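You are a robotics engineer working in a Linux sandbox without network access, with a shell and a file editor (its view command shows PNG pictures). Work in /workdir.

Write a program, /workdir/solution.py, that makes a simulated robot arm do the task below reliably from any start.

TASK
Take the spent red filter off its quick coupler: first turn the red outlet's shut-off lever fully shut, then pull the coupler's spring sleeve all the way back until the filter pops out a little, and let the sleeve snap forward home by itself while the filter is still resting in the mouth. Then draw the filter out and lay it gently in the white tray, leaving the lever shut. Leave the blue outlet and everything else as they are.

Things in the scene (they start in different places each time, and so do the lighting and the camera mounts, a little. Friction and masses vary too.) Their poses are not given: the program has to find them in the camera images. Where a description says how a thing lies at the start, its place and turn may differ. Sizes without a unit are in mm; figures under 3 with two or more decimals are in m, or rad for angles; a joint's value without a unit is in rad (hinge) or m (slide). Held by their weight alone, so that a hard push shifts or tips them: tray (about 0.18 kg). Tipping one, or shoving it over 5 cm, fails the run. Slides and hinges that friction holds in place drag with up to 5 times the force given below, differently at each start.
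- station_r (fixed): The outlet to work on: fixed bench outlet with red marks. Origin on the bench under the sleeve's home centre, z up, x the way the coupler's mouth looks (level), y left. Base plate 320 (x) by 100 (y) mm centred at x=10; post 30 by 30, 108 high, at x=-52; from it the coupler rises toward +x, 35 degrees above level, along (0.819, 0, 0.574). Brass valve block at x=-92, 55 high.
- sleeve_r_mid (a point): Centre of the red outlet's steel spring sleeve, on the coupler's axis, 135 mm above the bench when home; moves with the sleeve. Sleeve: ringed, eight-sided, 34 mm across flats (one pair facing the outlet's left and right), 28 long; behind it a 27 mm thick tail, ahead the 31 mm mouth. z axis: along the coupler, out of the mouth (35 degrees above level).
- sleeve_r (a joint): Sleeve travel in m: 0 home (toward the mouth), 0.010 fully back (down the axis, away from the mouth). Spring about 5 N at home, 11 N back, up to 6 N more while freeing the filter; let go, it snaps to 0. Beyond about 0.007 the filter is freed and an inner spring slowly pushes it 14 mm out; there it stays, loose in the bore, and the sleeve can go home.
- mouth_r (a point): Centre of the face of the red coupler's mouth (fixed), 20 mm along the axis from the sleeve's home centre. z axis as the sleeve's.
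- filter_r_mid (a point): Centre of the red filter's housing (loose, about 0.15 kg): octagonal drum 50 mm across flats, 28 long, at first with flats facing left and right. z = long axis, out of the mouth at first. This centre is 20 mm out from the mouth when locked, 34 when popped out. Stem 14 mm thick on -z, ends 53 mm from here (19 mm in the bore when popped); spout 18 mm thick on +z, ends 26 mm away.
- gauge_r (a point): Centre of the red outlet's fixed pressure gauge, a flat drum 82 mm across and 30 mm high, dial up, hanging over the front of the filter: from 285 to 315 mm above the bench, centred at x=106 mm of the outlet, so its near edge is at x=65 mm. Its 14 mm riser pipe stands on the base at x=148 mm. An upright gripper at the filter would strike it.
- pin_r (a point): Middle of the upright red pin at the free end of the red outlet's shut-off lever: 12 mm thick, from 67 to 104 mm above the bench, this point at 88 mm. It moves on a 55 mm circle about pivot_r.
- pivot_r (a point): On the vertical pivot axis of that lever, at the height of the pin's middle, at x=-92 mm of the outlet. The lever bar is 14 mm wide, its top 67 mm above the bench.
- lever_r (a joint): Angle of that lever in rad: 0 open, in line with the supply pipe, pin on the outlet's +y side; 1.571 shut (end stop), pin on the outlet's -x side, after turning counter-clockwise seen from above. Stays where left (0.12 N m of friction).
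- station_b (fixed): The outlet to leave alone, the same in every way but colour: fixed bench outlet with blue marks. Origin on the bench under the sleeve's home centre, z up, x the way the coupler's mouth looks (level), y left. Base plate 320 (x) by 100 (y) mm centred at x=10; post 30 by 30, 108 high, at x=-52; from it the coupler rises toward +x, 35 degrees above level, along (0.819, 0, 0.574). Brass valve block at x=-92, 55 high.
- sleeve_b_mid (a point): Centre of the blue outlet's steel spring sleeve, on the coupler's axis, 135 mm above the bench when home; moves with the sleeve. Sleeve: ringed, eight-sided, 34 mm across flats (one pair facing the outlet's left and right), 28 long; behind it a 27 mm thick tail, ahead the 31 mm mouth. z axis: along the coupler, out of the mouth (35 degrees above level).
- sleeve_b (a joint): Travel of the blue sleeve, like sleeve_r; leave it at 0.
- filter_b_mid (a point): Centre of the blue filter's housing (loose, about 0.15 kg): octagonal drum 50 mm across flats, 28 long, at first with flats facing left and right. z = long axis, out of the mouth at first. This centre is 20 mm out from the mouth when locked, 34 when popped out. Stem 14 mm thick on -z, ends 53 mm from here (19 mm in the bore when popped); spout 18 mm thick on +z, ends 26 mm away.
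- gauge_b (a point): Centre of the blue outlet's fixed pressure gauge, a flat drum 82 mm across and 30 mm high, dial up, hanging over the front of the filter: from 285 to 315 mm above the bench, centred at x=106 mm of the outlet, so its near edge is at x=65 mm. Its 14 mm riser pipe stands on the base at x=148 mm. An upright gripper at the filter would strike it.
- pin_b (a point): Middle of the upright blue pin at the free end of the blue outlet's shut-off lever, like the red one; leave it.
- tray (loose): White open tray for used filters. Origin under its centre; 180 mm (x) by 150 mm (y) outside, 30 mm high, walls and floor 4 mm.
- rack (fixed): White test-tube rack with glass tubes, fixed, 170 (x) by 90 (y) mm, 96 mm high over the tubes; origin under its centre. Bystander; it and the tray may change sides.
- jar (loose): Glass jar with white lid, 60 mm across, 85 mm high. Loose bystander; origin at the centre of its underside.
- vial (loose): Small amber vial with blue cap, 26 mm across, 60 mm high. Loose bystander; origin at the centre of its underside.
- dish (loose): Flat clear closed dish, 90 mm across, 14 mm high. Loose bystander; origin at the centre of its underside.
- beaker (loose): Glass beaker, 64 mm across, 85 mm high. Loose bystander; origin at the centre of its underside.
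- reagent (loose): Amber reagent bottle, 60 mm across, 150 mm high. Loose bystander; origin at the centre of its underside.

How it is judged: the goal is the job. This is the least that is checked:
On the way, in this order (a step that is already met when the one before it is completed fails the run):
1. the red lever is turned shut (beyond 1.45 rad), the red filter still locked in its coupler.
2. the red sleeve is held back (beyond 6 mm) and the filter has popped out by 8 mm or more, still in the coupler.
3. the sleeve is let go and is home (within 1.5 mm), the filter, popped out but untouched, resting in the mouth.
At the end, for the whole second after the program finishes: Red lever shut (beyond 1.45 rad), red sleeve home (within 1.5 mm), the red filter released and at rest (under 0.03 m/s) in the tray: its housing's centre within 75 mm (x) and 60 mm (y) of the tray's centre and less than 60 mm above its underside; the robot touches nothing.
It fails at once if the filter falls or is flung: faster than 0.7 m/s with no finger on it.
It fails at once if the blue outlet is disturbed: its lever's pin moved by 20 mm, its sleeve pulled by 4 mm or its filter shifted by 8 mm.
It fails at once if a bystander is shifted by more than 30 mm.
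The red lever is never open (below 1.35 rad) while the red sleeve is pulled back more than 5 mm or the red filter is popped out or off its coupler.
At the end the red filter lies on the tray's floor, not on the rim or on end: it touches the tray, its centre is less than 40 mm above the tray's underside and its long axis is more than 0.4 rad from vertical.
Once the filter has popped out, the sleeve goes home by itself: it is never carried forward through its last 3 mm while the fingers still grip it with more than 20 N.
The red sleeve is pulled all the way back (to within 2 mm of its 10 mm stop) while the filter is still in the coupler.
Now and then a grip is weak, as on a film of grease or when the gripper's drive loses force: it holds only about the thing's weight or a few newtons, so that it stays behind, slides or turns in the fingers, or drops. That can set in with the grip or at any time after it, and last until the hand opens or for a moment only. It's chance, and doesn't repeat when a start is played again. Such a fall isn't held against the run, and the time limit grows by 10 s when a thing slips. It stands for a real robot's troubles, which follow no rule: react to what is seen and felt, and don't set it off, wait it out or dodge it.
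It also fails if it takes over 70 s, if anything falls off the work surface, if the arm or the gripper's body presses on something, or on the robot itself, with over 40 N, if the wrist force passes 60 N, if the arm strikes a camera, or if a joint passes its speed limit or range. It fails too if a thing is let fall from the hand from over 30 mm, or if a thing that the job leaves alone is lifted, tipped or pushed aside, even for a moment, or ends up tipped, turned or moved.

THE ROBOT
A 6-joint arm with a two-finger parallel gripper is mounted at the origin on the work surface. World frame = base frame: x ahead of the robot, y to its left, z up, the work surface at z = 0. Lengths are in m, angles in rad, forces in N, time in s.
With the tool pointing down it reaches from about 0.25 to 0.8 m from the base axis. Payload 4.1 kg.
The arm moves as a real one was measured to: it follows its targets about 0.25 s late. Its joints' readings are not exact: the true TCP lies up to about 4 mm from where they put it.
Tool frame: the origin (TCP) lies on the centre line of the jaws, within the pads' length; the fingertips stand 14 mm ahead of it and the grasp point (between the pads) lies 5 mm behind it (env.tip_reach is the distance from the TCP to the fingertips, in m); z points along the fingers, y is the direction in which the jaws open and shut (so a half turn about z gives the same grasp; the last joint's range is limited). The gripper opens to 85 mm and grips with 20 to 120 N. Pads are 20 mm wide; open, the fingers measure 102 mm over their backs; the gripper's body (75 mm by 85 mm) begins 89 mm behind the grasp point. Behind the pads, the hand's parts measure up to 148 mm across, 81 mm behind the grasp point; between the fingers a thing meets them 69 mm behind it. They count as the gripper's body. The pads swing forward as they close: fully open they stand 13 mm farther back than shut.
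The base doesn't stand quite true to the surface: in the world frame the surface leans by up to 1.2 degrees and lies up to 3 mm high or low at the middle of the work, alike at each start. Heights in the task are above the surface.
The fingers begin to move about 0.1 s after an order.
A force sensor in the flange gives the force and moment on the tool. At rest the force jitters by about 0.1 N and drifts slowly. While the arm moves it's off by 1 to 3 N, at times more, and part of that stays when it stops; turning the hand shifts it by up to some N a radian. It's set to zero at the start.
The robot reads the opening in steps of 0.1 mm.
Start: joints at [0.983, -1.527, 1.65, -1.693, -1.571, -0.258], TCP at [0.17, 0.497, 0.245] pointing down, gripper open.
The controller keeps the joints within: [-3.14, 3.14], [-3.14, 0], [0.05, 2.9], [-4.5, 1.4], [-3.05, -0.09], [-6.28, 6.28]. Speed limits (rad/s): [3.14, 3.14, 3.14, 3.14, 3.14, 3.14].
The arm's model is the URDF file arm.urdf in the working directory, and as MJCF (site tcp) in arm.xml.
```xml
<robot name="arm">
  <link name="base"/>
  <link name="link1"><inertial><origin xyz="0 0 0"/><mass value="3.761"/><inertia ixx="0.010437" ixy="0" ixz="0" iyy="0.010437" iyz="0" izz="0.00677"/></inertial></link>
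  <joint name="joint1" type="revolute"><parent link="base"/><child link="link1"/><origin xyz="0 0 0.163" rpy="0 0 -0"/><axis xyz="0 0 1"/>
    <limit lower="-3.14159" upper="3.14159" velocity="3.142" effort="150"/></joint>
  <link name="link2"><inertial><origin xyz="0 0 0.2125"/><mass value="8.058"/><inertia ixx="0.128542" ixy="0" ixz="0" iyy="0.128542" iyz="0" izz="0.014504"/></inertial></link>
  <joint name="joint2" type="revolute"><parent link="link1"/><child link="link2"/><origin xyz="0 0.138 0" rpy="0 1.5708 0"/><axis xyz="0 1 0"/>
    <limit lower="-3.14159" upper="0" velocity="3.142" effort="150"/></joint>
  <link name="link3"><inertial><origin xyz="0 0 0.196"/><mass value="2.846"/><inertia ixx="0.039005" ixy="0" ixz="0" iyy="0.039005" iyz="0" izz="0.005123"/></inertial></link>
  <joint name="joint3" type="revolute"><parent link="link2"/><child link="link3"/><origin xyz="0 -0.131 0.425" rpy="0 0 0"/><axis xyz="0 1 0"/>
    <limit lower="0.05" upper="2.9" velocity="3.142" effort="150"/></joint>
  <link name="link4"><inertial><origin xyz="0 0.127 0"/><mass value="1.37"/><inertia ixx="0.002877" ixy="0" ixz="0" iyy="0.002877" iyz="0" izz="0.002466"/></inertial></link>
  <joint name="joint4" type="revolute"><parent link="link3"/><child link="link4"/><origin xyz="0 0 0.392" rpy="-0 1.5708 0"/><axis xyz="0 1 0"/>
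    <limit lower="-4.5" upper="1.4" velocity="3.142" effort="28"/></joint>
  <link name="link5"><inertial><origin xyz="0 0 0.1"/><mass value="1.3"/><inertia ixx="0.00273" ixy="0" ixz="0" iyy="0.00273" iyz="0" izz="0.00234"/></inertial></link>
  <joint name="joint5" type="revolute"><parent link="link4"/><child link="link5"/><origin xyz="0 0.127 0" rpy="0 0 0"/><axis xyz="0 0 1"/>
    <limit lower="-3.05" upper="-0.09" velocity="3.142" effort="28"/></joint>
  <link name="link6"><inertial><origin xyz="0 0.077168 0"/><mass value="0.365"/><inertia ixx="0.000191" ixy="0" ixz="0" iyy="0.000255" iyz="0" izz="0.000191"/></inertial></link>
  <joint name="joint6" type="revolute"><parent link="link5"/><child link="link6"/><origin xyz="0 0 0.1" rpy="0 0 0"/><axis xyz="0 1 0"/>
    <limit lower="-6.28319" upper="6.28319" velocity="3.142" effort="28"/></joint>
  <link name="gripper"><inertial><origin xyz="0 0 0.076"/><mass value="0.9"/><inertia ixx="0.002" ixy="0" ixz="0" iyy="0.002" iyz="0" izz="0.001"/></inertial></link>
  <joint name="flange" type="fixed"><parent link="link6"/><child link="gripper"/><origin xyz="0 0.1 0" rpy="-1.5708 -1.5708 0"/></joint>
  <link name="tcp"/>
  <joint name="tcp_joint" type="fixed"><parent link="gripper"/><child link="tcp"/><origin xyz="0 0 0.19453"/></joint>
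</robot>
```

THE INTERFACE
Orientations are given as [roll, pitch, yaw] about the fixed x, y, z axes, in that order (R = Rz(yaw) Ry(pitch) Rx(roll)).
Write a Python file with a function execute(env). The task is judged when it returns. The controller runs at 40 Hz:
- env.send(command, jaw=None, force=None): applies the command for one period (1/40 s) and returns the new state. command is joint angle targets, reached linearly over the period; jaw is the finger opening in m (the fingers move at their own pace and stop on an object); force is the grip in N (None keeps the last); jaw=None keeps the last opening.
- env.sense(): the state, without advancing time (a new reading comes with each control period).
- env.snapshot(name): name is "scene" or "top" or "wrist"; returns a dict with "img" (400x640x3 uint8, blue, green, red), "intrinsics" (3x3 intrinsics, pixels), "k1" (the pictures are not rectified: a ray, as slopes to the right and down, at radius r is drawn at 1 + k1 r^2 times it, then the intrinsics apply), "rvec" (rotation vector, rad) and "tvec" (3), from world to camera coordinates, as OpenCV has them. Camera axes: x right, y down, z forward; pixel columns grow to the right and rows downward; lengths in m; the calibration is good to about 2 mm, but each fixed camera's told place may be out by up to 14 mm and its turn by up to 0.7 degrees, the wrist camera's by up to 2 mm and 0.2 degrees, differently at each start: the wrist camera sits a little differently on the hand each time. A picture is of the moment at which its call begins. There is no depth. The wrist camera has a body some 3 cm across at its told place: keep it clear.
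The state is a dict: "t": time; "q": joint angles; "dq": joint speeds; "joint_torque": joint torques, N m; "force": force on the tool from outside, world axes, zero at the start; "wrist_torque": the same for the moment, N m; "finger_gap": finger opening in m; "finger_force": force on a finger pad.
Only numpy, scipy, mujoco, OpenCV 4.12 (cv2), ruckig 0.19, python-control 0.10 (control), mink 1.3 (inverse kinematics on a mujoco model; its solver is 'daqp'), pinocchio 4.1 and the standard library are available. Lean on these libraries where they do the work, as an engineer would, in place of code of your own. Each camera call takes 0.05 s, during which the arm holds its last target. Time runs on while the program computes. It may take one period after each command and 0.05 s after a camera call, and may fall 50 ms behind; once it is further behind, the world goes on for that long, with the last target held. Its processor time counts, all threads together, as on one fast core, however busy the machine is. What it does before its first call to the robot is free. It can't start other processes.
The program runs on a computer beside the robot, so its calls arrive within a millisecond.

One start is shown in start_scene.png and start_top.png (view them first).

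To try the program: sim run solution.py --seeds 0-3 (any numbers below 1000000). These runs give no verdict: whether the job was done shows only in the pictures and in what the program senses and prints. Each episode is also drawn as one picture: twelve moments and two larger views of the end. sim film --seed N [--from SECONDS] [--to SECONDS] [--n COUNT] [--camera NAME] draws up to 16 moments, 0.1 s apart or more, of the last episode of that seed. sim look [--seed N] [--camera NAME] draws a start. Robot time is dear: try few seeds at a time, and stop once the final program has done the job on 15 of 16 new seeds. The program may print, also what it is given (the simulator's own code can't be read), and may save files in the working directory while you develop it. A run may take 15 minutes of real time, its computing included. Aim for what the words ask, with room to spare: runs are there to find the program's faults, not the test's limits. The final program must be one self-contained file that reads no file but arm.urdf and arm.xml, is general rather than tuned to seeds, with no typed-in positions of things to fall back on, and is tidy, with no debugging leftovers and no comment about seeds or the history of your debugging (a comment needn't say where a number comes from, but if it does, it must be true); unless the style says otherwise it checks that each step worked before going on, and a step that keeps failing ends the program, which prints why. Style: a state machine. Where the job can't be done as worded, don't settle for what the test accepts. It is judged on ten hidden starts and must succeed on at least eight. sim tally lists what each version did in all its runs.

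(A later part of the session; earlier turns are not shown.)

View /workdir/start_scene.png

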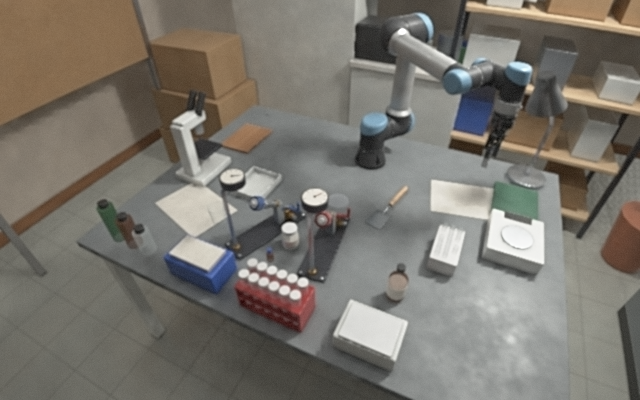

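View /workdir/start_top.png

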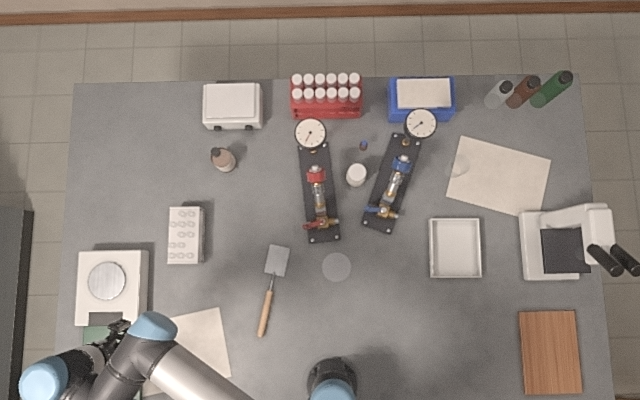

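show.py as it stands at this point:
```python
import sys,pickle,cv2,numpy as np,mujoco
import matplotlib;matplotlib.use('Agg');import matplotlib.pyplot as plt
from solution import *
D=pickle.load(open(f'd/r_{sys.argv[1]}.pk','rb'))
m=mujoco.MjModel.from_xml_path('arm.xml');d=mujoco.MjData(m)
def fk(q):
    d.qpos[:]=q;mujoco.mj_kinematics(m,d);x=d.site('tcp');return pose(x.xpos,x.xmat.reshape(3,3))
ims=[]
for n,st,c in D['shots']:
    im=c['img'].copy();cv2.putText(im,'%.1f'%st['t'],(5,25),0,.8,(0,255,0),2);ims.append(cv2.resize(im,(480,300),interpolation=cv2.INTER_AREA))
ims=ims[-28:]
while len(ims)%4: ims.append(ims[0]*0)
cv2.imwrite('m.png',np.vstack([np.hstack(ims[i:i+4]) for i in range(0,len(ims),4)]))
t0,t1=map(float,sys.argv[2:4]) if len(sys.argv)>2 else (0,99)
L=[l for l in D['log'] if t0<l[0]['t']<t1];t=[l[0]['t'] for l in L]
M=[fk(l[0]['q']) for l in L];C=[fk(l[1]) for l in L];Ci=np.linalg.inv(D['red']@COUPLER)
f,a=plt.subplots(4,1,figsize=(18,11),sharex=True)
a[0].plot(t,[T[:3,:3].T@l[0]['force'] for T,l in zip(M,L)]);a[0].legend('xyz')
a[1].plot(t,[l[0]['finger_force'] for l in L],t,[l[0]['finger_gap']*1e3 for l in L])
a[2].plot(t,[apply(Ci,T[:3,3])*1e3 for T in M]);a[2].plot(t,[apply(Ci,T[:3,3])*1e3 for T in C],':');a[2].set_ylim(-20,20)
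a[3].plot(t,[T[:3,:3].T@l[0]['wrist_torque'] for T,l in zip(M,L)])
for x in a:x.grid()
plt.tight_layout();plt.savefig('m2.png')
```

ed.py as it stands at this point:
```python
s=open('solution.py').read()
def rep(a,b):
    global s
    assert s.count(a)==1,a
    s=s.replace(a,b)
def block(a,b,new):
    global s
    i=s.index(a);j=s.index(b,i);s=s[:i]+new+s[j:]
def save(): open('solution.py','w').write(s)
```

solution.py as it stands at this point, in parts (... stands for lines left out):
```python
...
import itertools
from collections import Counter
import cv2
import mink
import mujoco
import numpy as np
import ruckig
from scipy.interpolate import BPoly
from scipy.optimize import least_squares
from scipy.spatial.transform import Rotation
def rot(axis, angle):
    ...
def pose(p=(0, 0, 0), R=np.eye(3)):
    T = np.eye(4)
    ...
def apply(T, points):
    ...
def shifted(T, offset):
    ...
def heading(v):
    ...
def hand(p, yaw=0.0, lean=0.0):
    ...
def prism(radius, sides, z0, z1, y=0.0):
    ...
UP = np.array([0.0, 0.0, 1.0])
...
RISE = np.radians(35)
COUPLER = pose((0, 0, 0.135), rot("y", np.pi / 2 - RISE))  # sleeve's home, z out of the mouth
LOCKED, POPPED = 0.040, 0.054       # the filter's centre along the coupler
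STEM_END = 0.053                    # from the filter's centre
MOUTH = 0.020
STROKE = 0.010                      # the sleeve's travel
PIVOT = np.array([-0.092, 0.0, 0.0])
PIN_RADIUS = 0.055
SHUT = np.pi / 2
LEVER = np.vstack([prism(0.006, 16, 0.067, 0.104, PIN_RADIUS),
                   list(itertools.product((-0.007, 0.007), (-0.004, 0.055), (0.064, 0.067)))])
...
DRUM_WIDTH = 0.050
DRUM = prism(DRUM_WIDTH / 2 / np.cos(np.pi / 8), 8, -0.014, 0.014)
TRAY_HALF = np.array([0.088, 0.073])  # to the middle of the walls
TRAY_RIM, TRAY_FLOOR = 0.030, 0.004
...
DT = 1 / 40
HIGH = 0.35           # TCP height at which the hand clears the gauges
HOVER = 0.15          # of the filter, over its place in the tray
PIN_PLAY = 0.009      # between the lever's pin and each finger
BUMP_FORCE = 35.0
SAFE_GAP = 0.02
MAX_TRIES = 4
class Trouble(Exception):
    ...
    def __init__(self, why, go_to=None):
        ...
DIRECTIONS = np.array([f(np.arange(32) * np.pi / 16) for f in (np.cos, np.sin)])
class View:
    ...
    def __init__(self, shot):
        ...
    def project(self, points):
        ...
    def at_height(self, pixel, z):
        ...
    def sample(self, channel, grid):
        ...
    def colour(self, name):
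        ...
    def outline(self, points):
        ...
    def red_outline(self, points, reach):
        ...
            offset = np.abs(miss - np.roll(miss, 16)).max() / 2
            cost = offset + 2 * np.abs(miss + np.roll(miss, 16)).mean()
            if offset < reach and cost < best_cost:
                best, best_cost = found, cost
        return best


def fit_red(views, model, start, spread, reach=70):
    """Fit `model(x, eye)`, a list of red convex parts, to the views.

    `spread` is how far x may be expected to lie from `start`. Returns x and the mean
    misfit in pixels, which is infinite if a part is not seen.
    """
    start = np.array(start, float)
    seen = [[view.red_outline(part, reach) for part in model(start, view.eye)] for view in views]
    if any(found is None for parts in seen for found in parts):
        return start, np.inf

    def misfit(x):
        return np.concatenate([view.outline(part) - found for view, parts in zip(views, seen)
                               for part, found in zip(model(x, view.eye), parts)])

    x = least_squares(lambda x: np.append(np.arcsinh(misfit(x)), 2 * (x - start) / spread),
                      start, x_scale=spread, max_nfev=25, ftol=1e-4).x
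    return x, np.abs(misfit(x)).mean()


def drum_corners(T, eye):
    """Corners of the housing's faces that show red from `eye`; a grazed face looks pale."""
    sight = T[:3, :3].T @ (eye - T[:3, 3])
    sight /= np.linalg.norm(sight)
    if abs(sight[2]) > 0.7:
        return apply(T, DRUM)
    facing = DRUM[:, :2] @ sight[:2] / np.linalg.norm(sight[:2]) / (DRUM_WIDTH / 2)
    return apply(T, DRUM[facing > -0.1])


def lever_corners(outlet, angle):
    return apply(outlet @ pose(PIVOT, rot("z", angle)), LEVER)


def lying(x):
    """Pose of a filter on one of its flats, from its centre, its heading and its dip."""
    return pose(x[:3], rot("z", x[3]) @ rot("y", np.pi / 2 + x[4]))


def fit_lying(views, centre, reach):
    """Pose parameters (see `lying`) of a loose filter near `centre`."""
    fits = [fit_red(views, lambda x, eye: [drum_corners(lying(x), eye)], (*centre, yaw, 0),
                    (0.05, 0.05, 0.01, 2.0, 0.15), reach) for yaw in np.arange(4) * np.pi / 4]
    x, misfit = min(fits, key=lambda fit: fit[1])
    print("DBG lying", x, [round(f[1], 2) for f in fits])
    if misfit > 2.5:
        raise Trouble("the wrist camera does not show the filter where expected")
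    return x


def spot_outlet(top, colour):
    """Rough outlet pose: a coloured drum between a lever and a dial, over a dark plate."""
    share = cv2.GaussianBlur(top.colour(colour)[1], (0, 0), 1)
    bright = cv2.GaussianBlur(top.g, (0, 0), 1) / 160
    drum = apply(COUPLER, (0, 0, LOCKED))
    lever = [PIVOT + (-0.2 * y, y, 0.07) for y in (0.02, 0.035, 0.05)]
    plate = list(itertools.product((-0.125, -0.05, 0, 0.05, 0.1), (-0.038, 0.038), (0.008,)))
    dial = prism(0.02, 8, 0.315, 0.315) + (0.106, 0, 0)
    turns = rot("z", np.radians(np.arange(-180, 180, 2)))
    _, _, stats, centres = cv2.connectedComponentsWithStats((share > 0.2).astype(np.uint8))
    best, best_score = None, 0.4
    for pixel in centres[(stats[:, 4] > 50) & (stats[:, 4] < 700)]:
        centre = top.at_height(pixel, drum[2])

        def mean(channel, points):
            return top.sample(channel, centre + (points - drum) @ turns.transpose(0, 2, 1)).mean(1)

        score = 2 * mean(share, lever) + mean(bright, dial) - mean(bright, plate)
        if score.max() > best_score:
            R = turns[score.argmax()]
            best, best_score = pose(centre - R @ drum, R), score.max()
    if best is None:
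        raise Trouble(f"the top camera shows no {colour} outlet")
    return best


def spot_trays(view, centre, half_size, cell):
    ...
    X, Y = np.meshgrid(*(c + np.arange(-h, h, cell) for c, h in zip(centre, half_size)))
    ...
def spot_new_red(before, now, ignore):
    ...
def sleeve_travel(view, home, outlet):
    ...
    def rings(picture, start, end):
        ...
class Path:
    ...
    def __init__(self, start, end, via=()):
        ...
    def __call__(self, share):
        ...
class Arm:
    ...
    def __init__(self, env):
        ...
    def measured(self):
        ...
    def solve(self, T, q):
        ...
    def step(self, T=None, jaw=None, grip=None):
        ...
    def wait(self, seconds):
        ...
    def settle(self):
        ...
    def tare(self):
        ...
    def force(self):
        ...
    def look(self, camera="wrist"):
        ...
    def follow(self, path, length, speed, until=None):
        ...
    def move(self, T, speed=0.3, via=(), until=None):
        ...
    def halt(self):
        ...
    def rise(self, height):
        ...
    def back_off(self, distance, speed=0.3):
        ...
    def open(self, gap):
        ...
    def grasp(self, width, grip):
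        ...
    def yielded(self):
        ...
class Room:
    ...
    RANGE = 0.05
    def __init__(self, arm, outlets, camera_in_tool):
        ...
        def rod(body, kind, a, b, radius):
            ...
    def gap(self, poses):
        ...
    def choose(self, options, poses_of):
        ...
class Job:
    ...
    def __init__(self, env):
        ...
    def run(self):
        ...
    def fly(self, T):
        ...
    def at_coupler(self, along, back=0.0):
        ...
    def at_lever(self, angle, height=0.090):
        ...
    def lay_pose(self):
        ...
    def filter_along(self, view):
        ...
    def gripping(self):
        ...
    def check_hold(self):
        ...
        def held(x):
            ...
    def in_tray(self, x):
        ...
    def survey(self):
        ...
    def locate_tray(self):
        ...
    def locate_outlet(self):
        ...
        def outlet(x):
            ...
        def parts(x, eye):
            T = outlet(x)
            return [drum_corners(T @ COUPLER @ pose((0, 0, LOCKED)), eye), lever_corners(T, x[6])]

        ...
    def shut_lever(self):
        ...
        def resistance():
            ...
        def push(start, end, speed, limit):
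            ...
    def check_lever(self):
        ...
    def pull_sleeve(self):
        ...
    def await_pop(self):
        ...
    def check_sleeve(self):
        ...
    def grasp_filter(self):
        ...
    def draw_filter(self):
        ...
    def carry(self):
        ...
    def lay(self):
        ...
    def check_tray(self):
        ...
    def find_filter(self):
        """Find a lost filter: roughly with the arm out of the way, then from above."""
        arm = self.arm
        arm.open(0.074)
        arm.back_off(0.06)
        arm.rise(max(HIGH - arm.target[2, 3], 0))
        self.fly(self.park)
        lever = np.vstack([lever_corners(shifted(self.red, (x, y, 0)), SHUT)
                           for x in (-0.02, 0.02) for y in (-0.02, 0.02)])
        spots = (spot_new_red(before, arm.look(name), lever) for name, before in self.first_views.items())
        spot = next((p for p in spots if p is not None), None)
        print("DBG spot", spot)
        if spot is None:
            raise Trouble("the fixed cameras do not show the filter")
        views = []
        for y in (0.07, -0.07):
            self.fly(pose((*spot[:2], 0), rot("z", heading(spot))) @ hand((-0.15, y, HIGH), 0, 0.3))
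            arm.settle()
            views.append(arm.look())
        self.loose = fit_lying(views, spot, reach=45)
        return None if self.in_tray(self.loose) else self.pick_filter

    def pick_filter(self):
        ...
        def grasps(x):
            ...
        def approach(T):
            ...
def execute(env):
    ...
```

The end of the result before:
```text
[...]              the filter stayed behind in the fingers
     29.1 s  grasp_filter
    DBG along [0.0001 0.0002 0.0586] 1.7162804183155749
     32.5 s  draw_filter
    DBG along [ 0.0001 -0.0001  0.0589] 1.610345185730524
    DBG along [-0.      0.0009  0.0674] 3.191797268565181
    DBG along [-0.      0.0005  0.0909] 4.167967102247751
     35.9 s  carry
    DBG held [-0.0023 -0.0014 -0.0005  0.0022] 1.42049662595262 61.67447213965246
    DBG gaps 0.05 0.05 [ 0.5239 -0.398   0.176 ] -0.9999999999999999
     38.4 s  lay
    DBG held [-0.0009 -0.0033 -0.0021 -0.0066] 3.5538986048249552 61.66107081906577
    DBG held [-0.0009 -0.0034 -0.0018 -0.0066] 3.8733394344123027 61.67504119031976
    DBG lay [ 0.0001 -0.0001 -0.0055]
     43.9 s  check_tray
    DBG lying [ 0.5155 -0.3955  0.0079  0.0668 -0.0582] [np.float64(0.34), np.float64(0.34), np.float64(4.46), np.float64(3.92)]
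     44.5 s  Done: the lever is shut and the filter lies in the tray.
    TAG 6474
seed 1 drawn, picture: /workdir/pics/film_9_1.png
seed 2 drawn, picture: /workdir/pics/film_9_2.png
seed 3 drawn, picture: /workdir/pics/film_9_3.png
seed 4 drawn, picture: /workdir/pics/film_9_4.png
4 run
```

```bash
cd /workdir; python3 show.py 2038 8 40; cp m2.png m3.png; python3 show.py 5196 16 37
```

View /workdir/m.png

View /workdir/m2.png

View /workdir/m3.png

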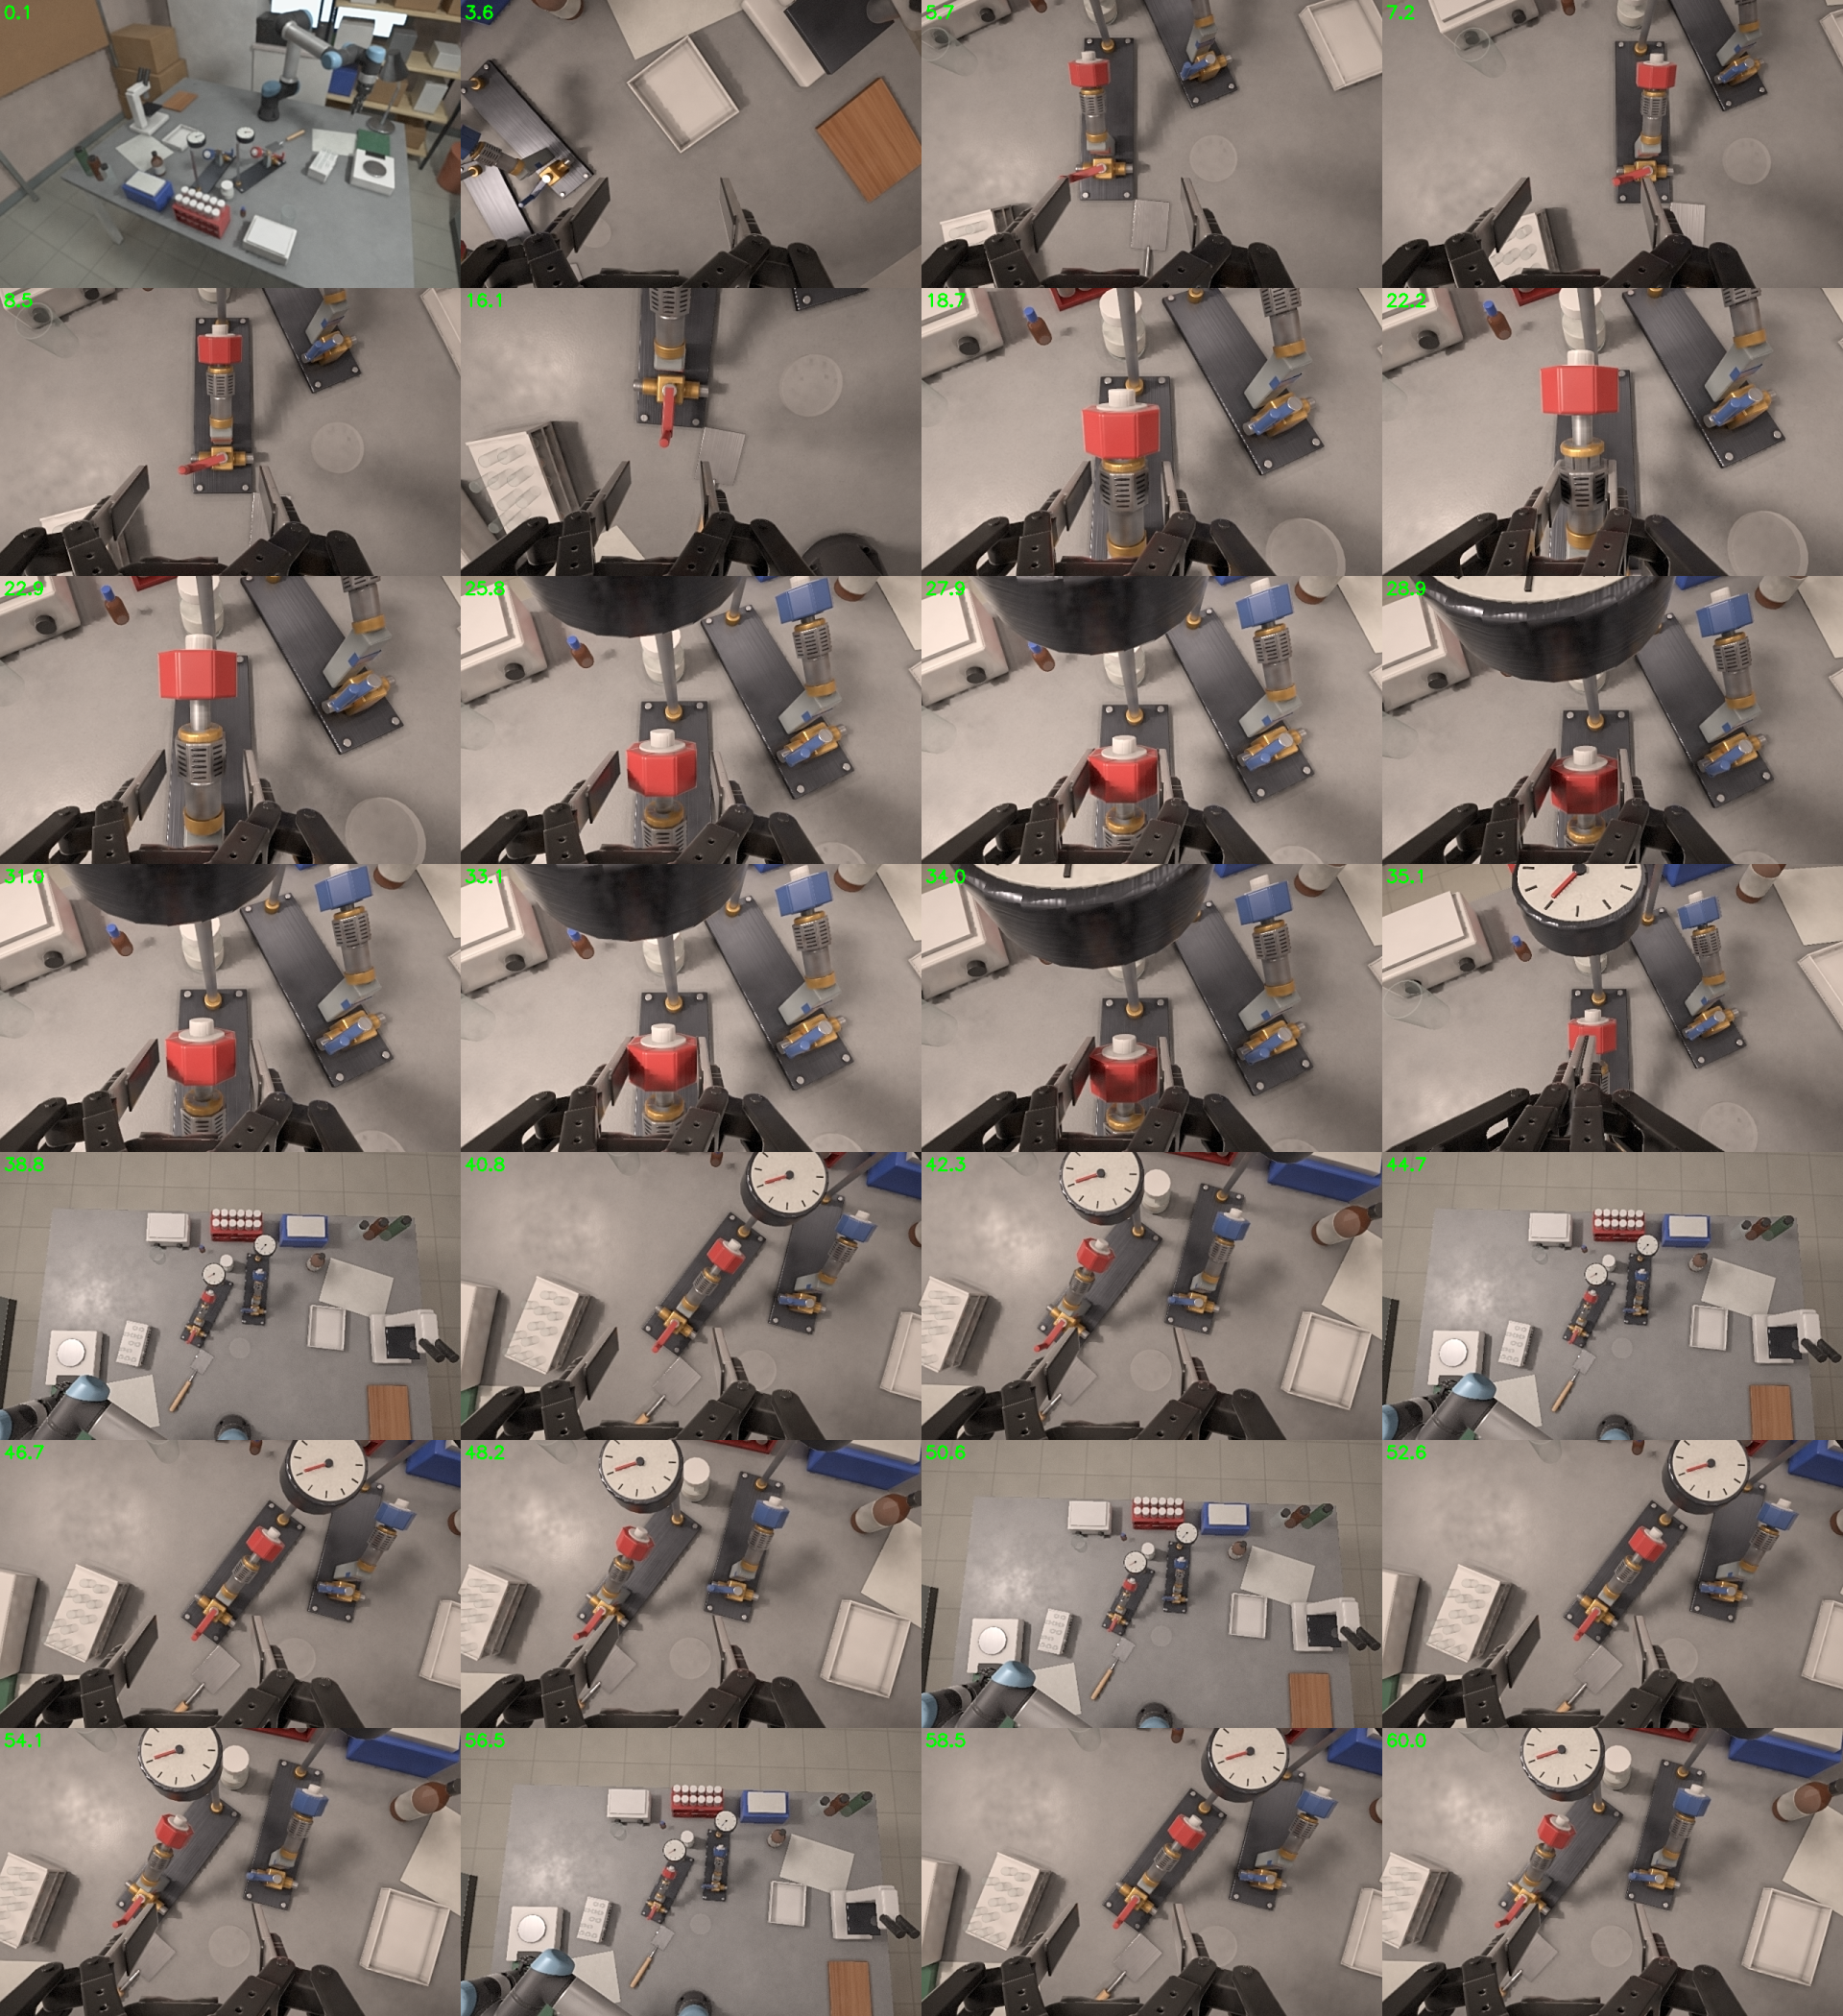

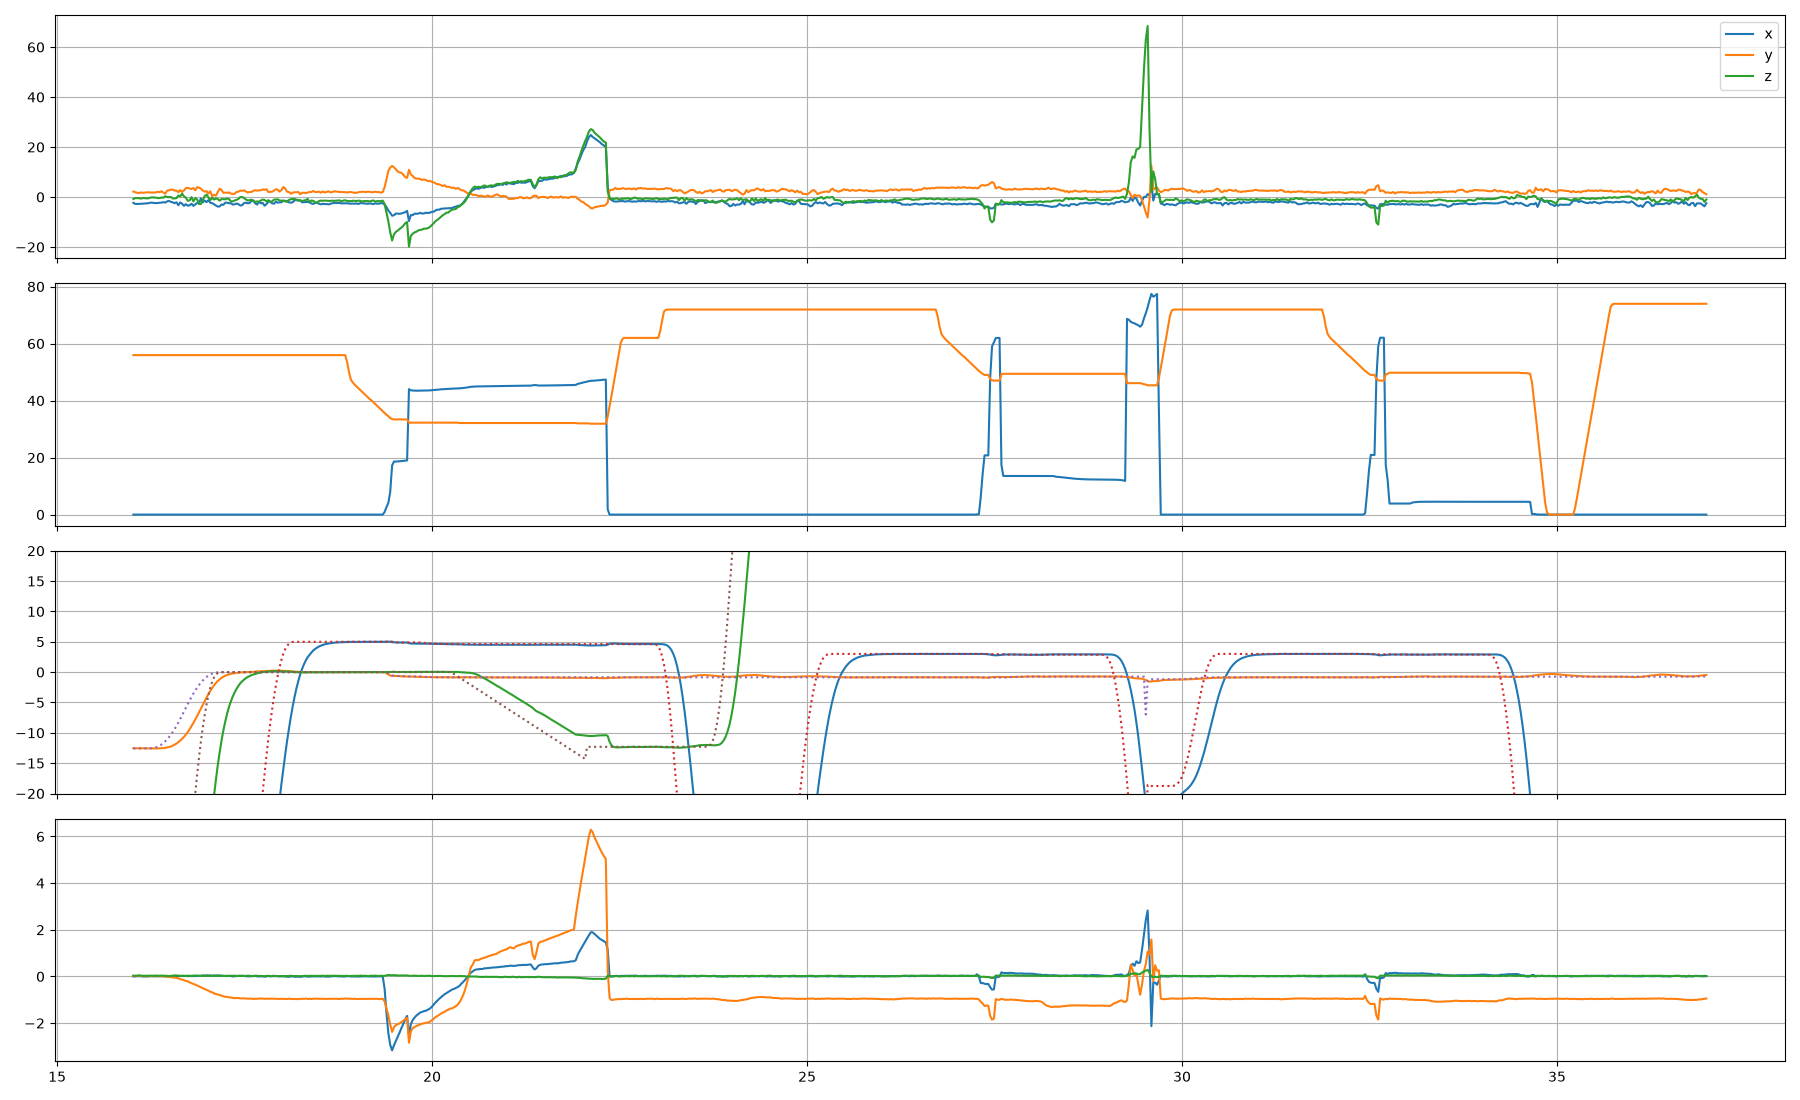

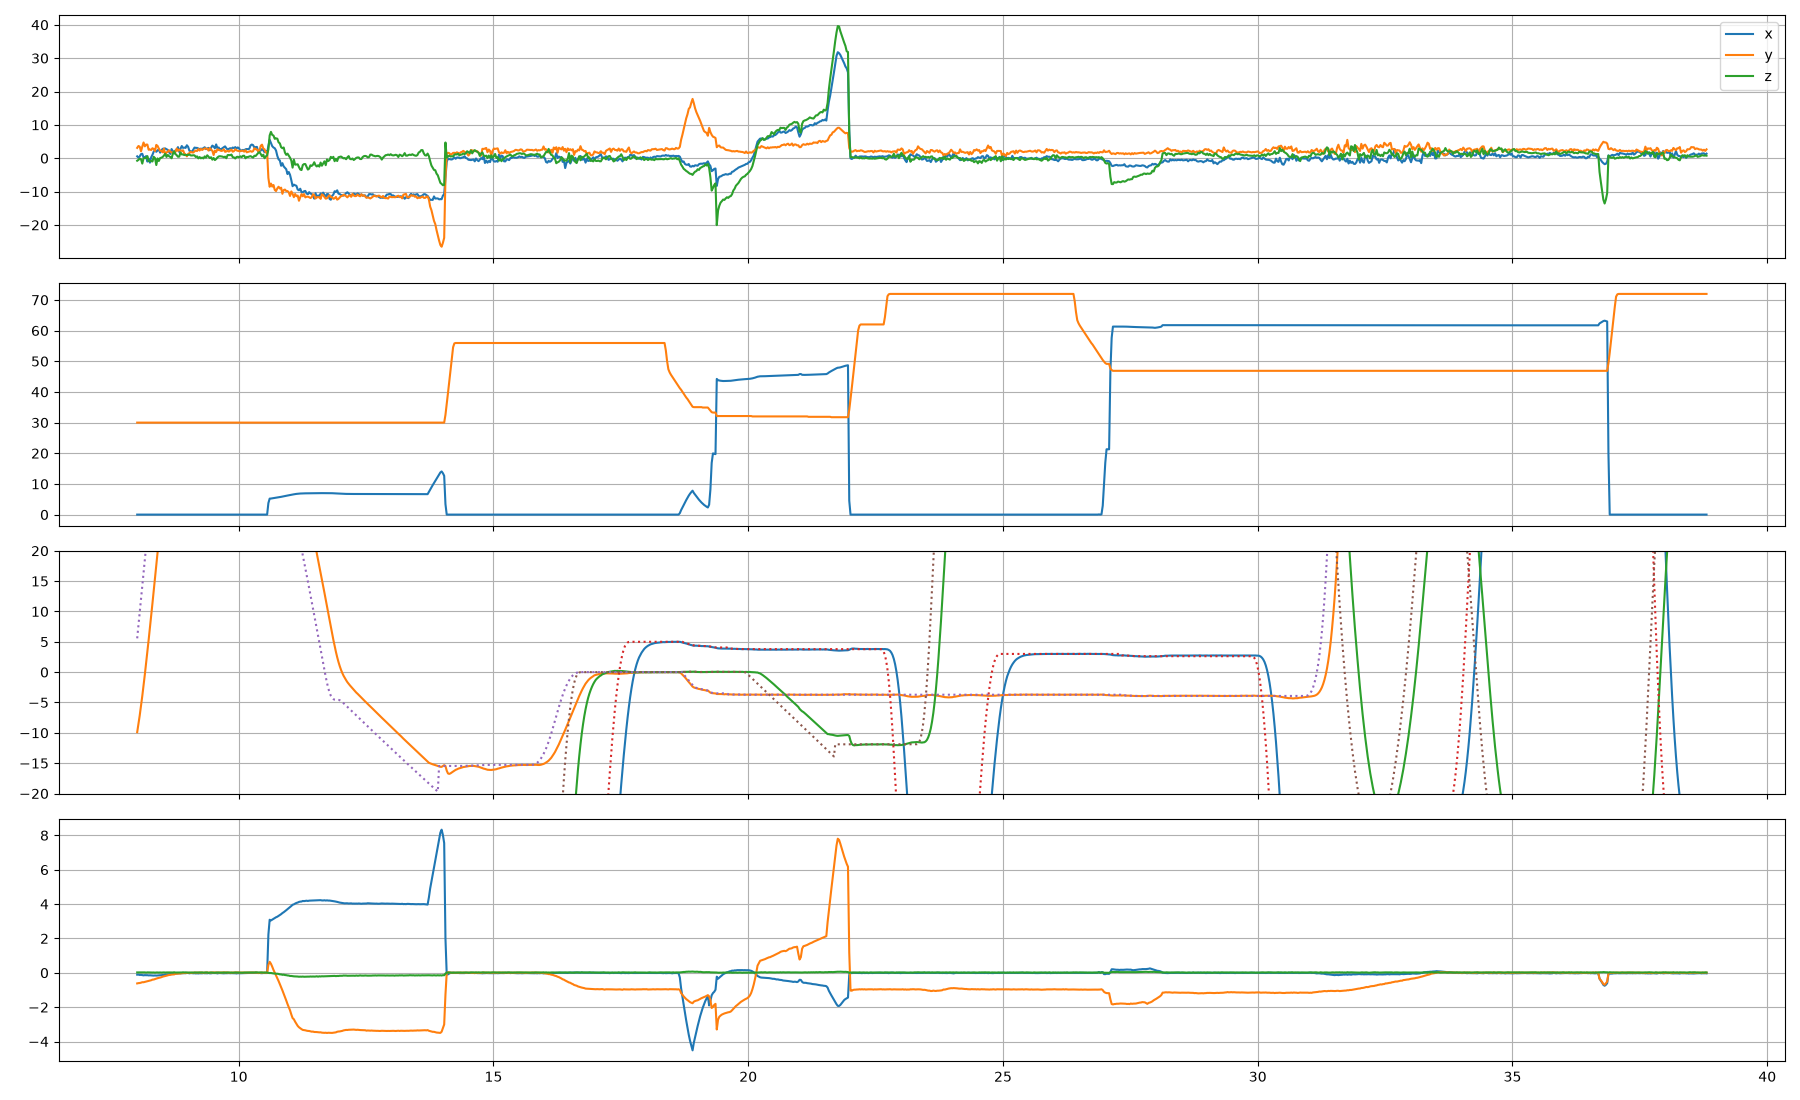

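```bash
cd /workdir; python3 - <<'E'
from ed import *
block("def fit_red","def lying",'''def fit_red(views, model, start, spread, reach=70):
    """Fit `model(x, eye)`, a list of red convex parts, to the views.

    A part is a pair of point sets, and its red patch should have an outline between
    theirs. `spread` is how far x may be expected to lie from `start`. Returns x and the
    typical misfit in pixels, which is infinite if a part is not seen.
    """
    start = np.array(start, float)
    seen = [[view.red_outline(least, reach) for least, _ in model(start, view.eye)] for view in views]
    if any(found is None for parts in seen for found in parts):
        return start, np.inf

    def misfit(x):
        return np.arcsinh(np.concatenate([
            found - np.clip(found, view.outline(least), view.outline(most))
            for view, parts in zip(views, seen)
            for (least, most), found in zip(model(x, view.eye), parts)]))

    x = least_squares(lambda x: np.append(misfit(x), 2 * (x - start) / spread),
                      start, x_scale=spread, max_nfev=25, ftol=1e-4).x
    return x, np.sinh(np.abs(misfit(x)).mean())


def drum_part(T, eye):
    """The housing at pose T: the flats that face the eye, and all of it (grazed faces look pale)."""
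    sight = (T[:3, :3].T @ (eye - T[:3, 3]))[:2]
    facing = DRUM[:, :2] @ sight / np.linalg.norm(sight) > -0.002
    return apply(T, DRUM[facing]), apply(T, DRUM)


def lever_part(outlet, angle):
    corners = apply(outlet @ pose(PIVOT, rot("z", angle)), LEVER)
    return corners, corners


''')
import ed
ed.s=ed.s.replace("drum_corners","drum_part").replace("lever_corners","lever_part").replace("(x, y, 0)), SHUT)\n","(x, y, 0)), SHUT)[0]\n")
rep("score = 2 * mean(share, lever) + mean(bright, dial) - mean(bright, plate)","score = (2 * mean(share, lever) - 3 * mean(np.maximum(share, 0), plate)\n                 + mean(bright, dial) - mean(bright, plate))")
save()
E
cat > t2.py <<'E'
import pickle,glob,solution
from solution import *
np.set_printoptions(precision=4,suppress=True,linewidth=170)
m=mujoco.MjModel.from_xml_path('arm.xml');d=mujoco.MjData(m)
def fk(q):
    d.qpos[:]=q;mujoco.mj_kinematics(m,d);x=d.site('tcp');return pose(x.xpos,x.xmat.reshape(3,3))
ims=[]
for f in ('7575','5196','2038','6474'):
    D=pickle.load(open(f'd/r_{f}.pk','rb'));V=[View(s[2]) for s in D['shots']]
    rough=spot_outlet(V[0],'red');print(f,spot_outlet(V[0],'blue')[:3,3])
    def outlet(x): return rough @ pose(x[:3], Rotation.from_rotvec(x[3:6]).as_matrix())
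    def parts(x, eye):
        T = outlet(x);return [drum_part(T @ COUPLER @ pose((0, 0, LOCKED)), eye), lever_part(T, x[6])]
    x,mf=fit_red(V[3:6], parts, np.zeros(7), (0.05, 0.05, 0.02, 0.005, 0.005, 0.3, 1.0));print(x,mf)
    j=Job.__new__(Job);j.red=outlet(x)
    for i in range(7,14): j.filter_along(V[i])
    ims.append(np.hstack([V[2].img,V[12].img,V[14].img]))
    print([(round(a,3),T[:2,3]) for a,T in spot_trays(V[0],(.55,0),(.3,.68),.0035)[:4]])
cv2.imwrite('m.png',np.vstack(ims))
E
python3 t2.py
```

View /workdir/m.png

```text
7575 [0.557  0.1571 0.    ]
[ 0.0193 -0.0169 -0.0103  0.0015  0.0017  0.0083  0.3248] 0.754151975725174
DBG along [ 0.     -0.001   0.0395] 0.3793691135647509
DBG along [ 0.0001 -0.0012  0.0563] 1.011344123889805
DBG along [ 0.0001 -0.0011  0.0567] 0.985787388840079
DBG along [ 0.0001 -0.0015  0.0566] 0.568827320719104
DBG along [ 0.0001 -0.0016  0.057 ] 1.021384730635715
DBG along [ 0.0001 -0.0017  0.0657] 1.0212482537464351
DBG along [ 0.0001 -0.0015  0.0888] 0.9369747186960483
[(0.043, array([ 0.5423, -0.4028])), (0.009, array([ 0.5554, -0.5601])), (-0.007, array([ 0.6152, -0.5426]))]
5196 [ 0.6074 -0.0887  0.    ]
[-0.0051 -0.0071 -0.0055  0.0007  0.0039 -0.0045  0.3751] 0.9591780113371758
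DBG along [0.0001 0.001  0.0412] 0.5733683087338496
DBG along [0.0001 0.0004 0.057 ] 1.6766258315449158
DBG along [0.0001 0.0003 0.0574] 1.7817299780317442
DBG along [0.0001 0.     0.0591] 1.1517204238913574
DBG along [0.     0.0005 0.0592] 0.49878510353450173
DBG along [0.     0.0008 0.0585] 1.2921237534849424
DBG along [0.0001 0.0003 0.0585] 1.126595319019138
[(0.028, array([ 0.4513, -0.3952])), (0.001, array([ 0.6465, -0.4811])), (-0.004, array([ 0.6293, -0.601 ])), (-0.005, array([0.9098, 0.314 ]))]
2038 [0.548  0.1507 0.    ]
[ 0.005   0.0129 -0.0054  0.0015  0.0033 -0.0378  0.2637] 0.7456739578959871
DBG along [ 0.0001 -0.0012  0.0405] 0.6000454087579544
DBG along [ 0.0001 -0.001   0.0565] 1.6188233903509304
DBG along [ 0.0001 -0.0009  0.0568] 1.4811774368581256
DBG along [ 0.0001 -0.001   0.0581] 0.9451175673463351
DBG along [ 0.0001 -0.001   0.0591] 1.461557365284387
DBG along [ 0.0001 -0.0012  0.0677] 1.593959862764189
DBG along [ 0.     -0.0001  0.0897] 1.7501235156241113
[(0.011, array([0.5859, 0.3629])), (-0.0, array([0.622 , 0.5227])), (-0.004, array([0.9168, 0.293 ])), (-0.006, array([0.6885, 0.4826]))]
Traceback (most recent call last):
  File "/workdir/t2.py", line 10, in <module>
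    rough=spot_outlet(V[0],'red');print(f,spot_outlet(V[0],'blue')[:3,3])
                                          ~~~~~~~~~~~^^^^^^^^^^^^^
  File "/workdir/solution.py", line 235, in spot_outlet
    raise Trouble(f"the top camera shows no {colour} outlet")
solution.Trouble: the top camera shows no blue outlet
```

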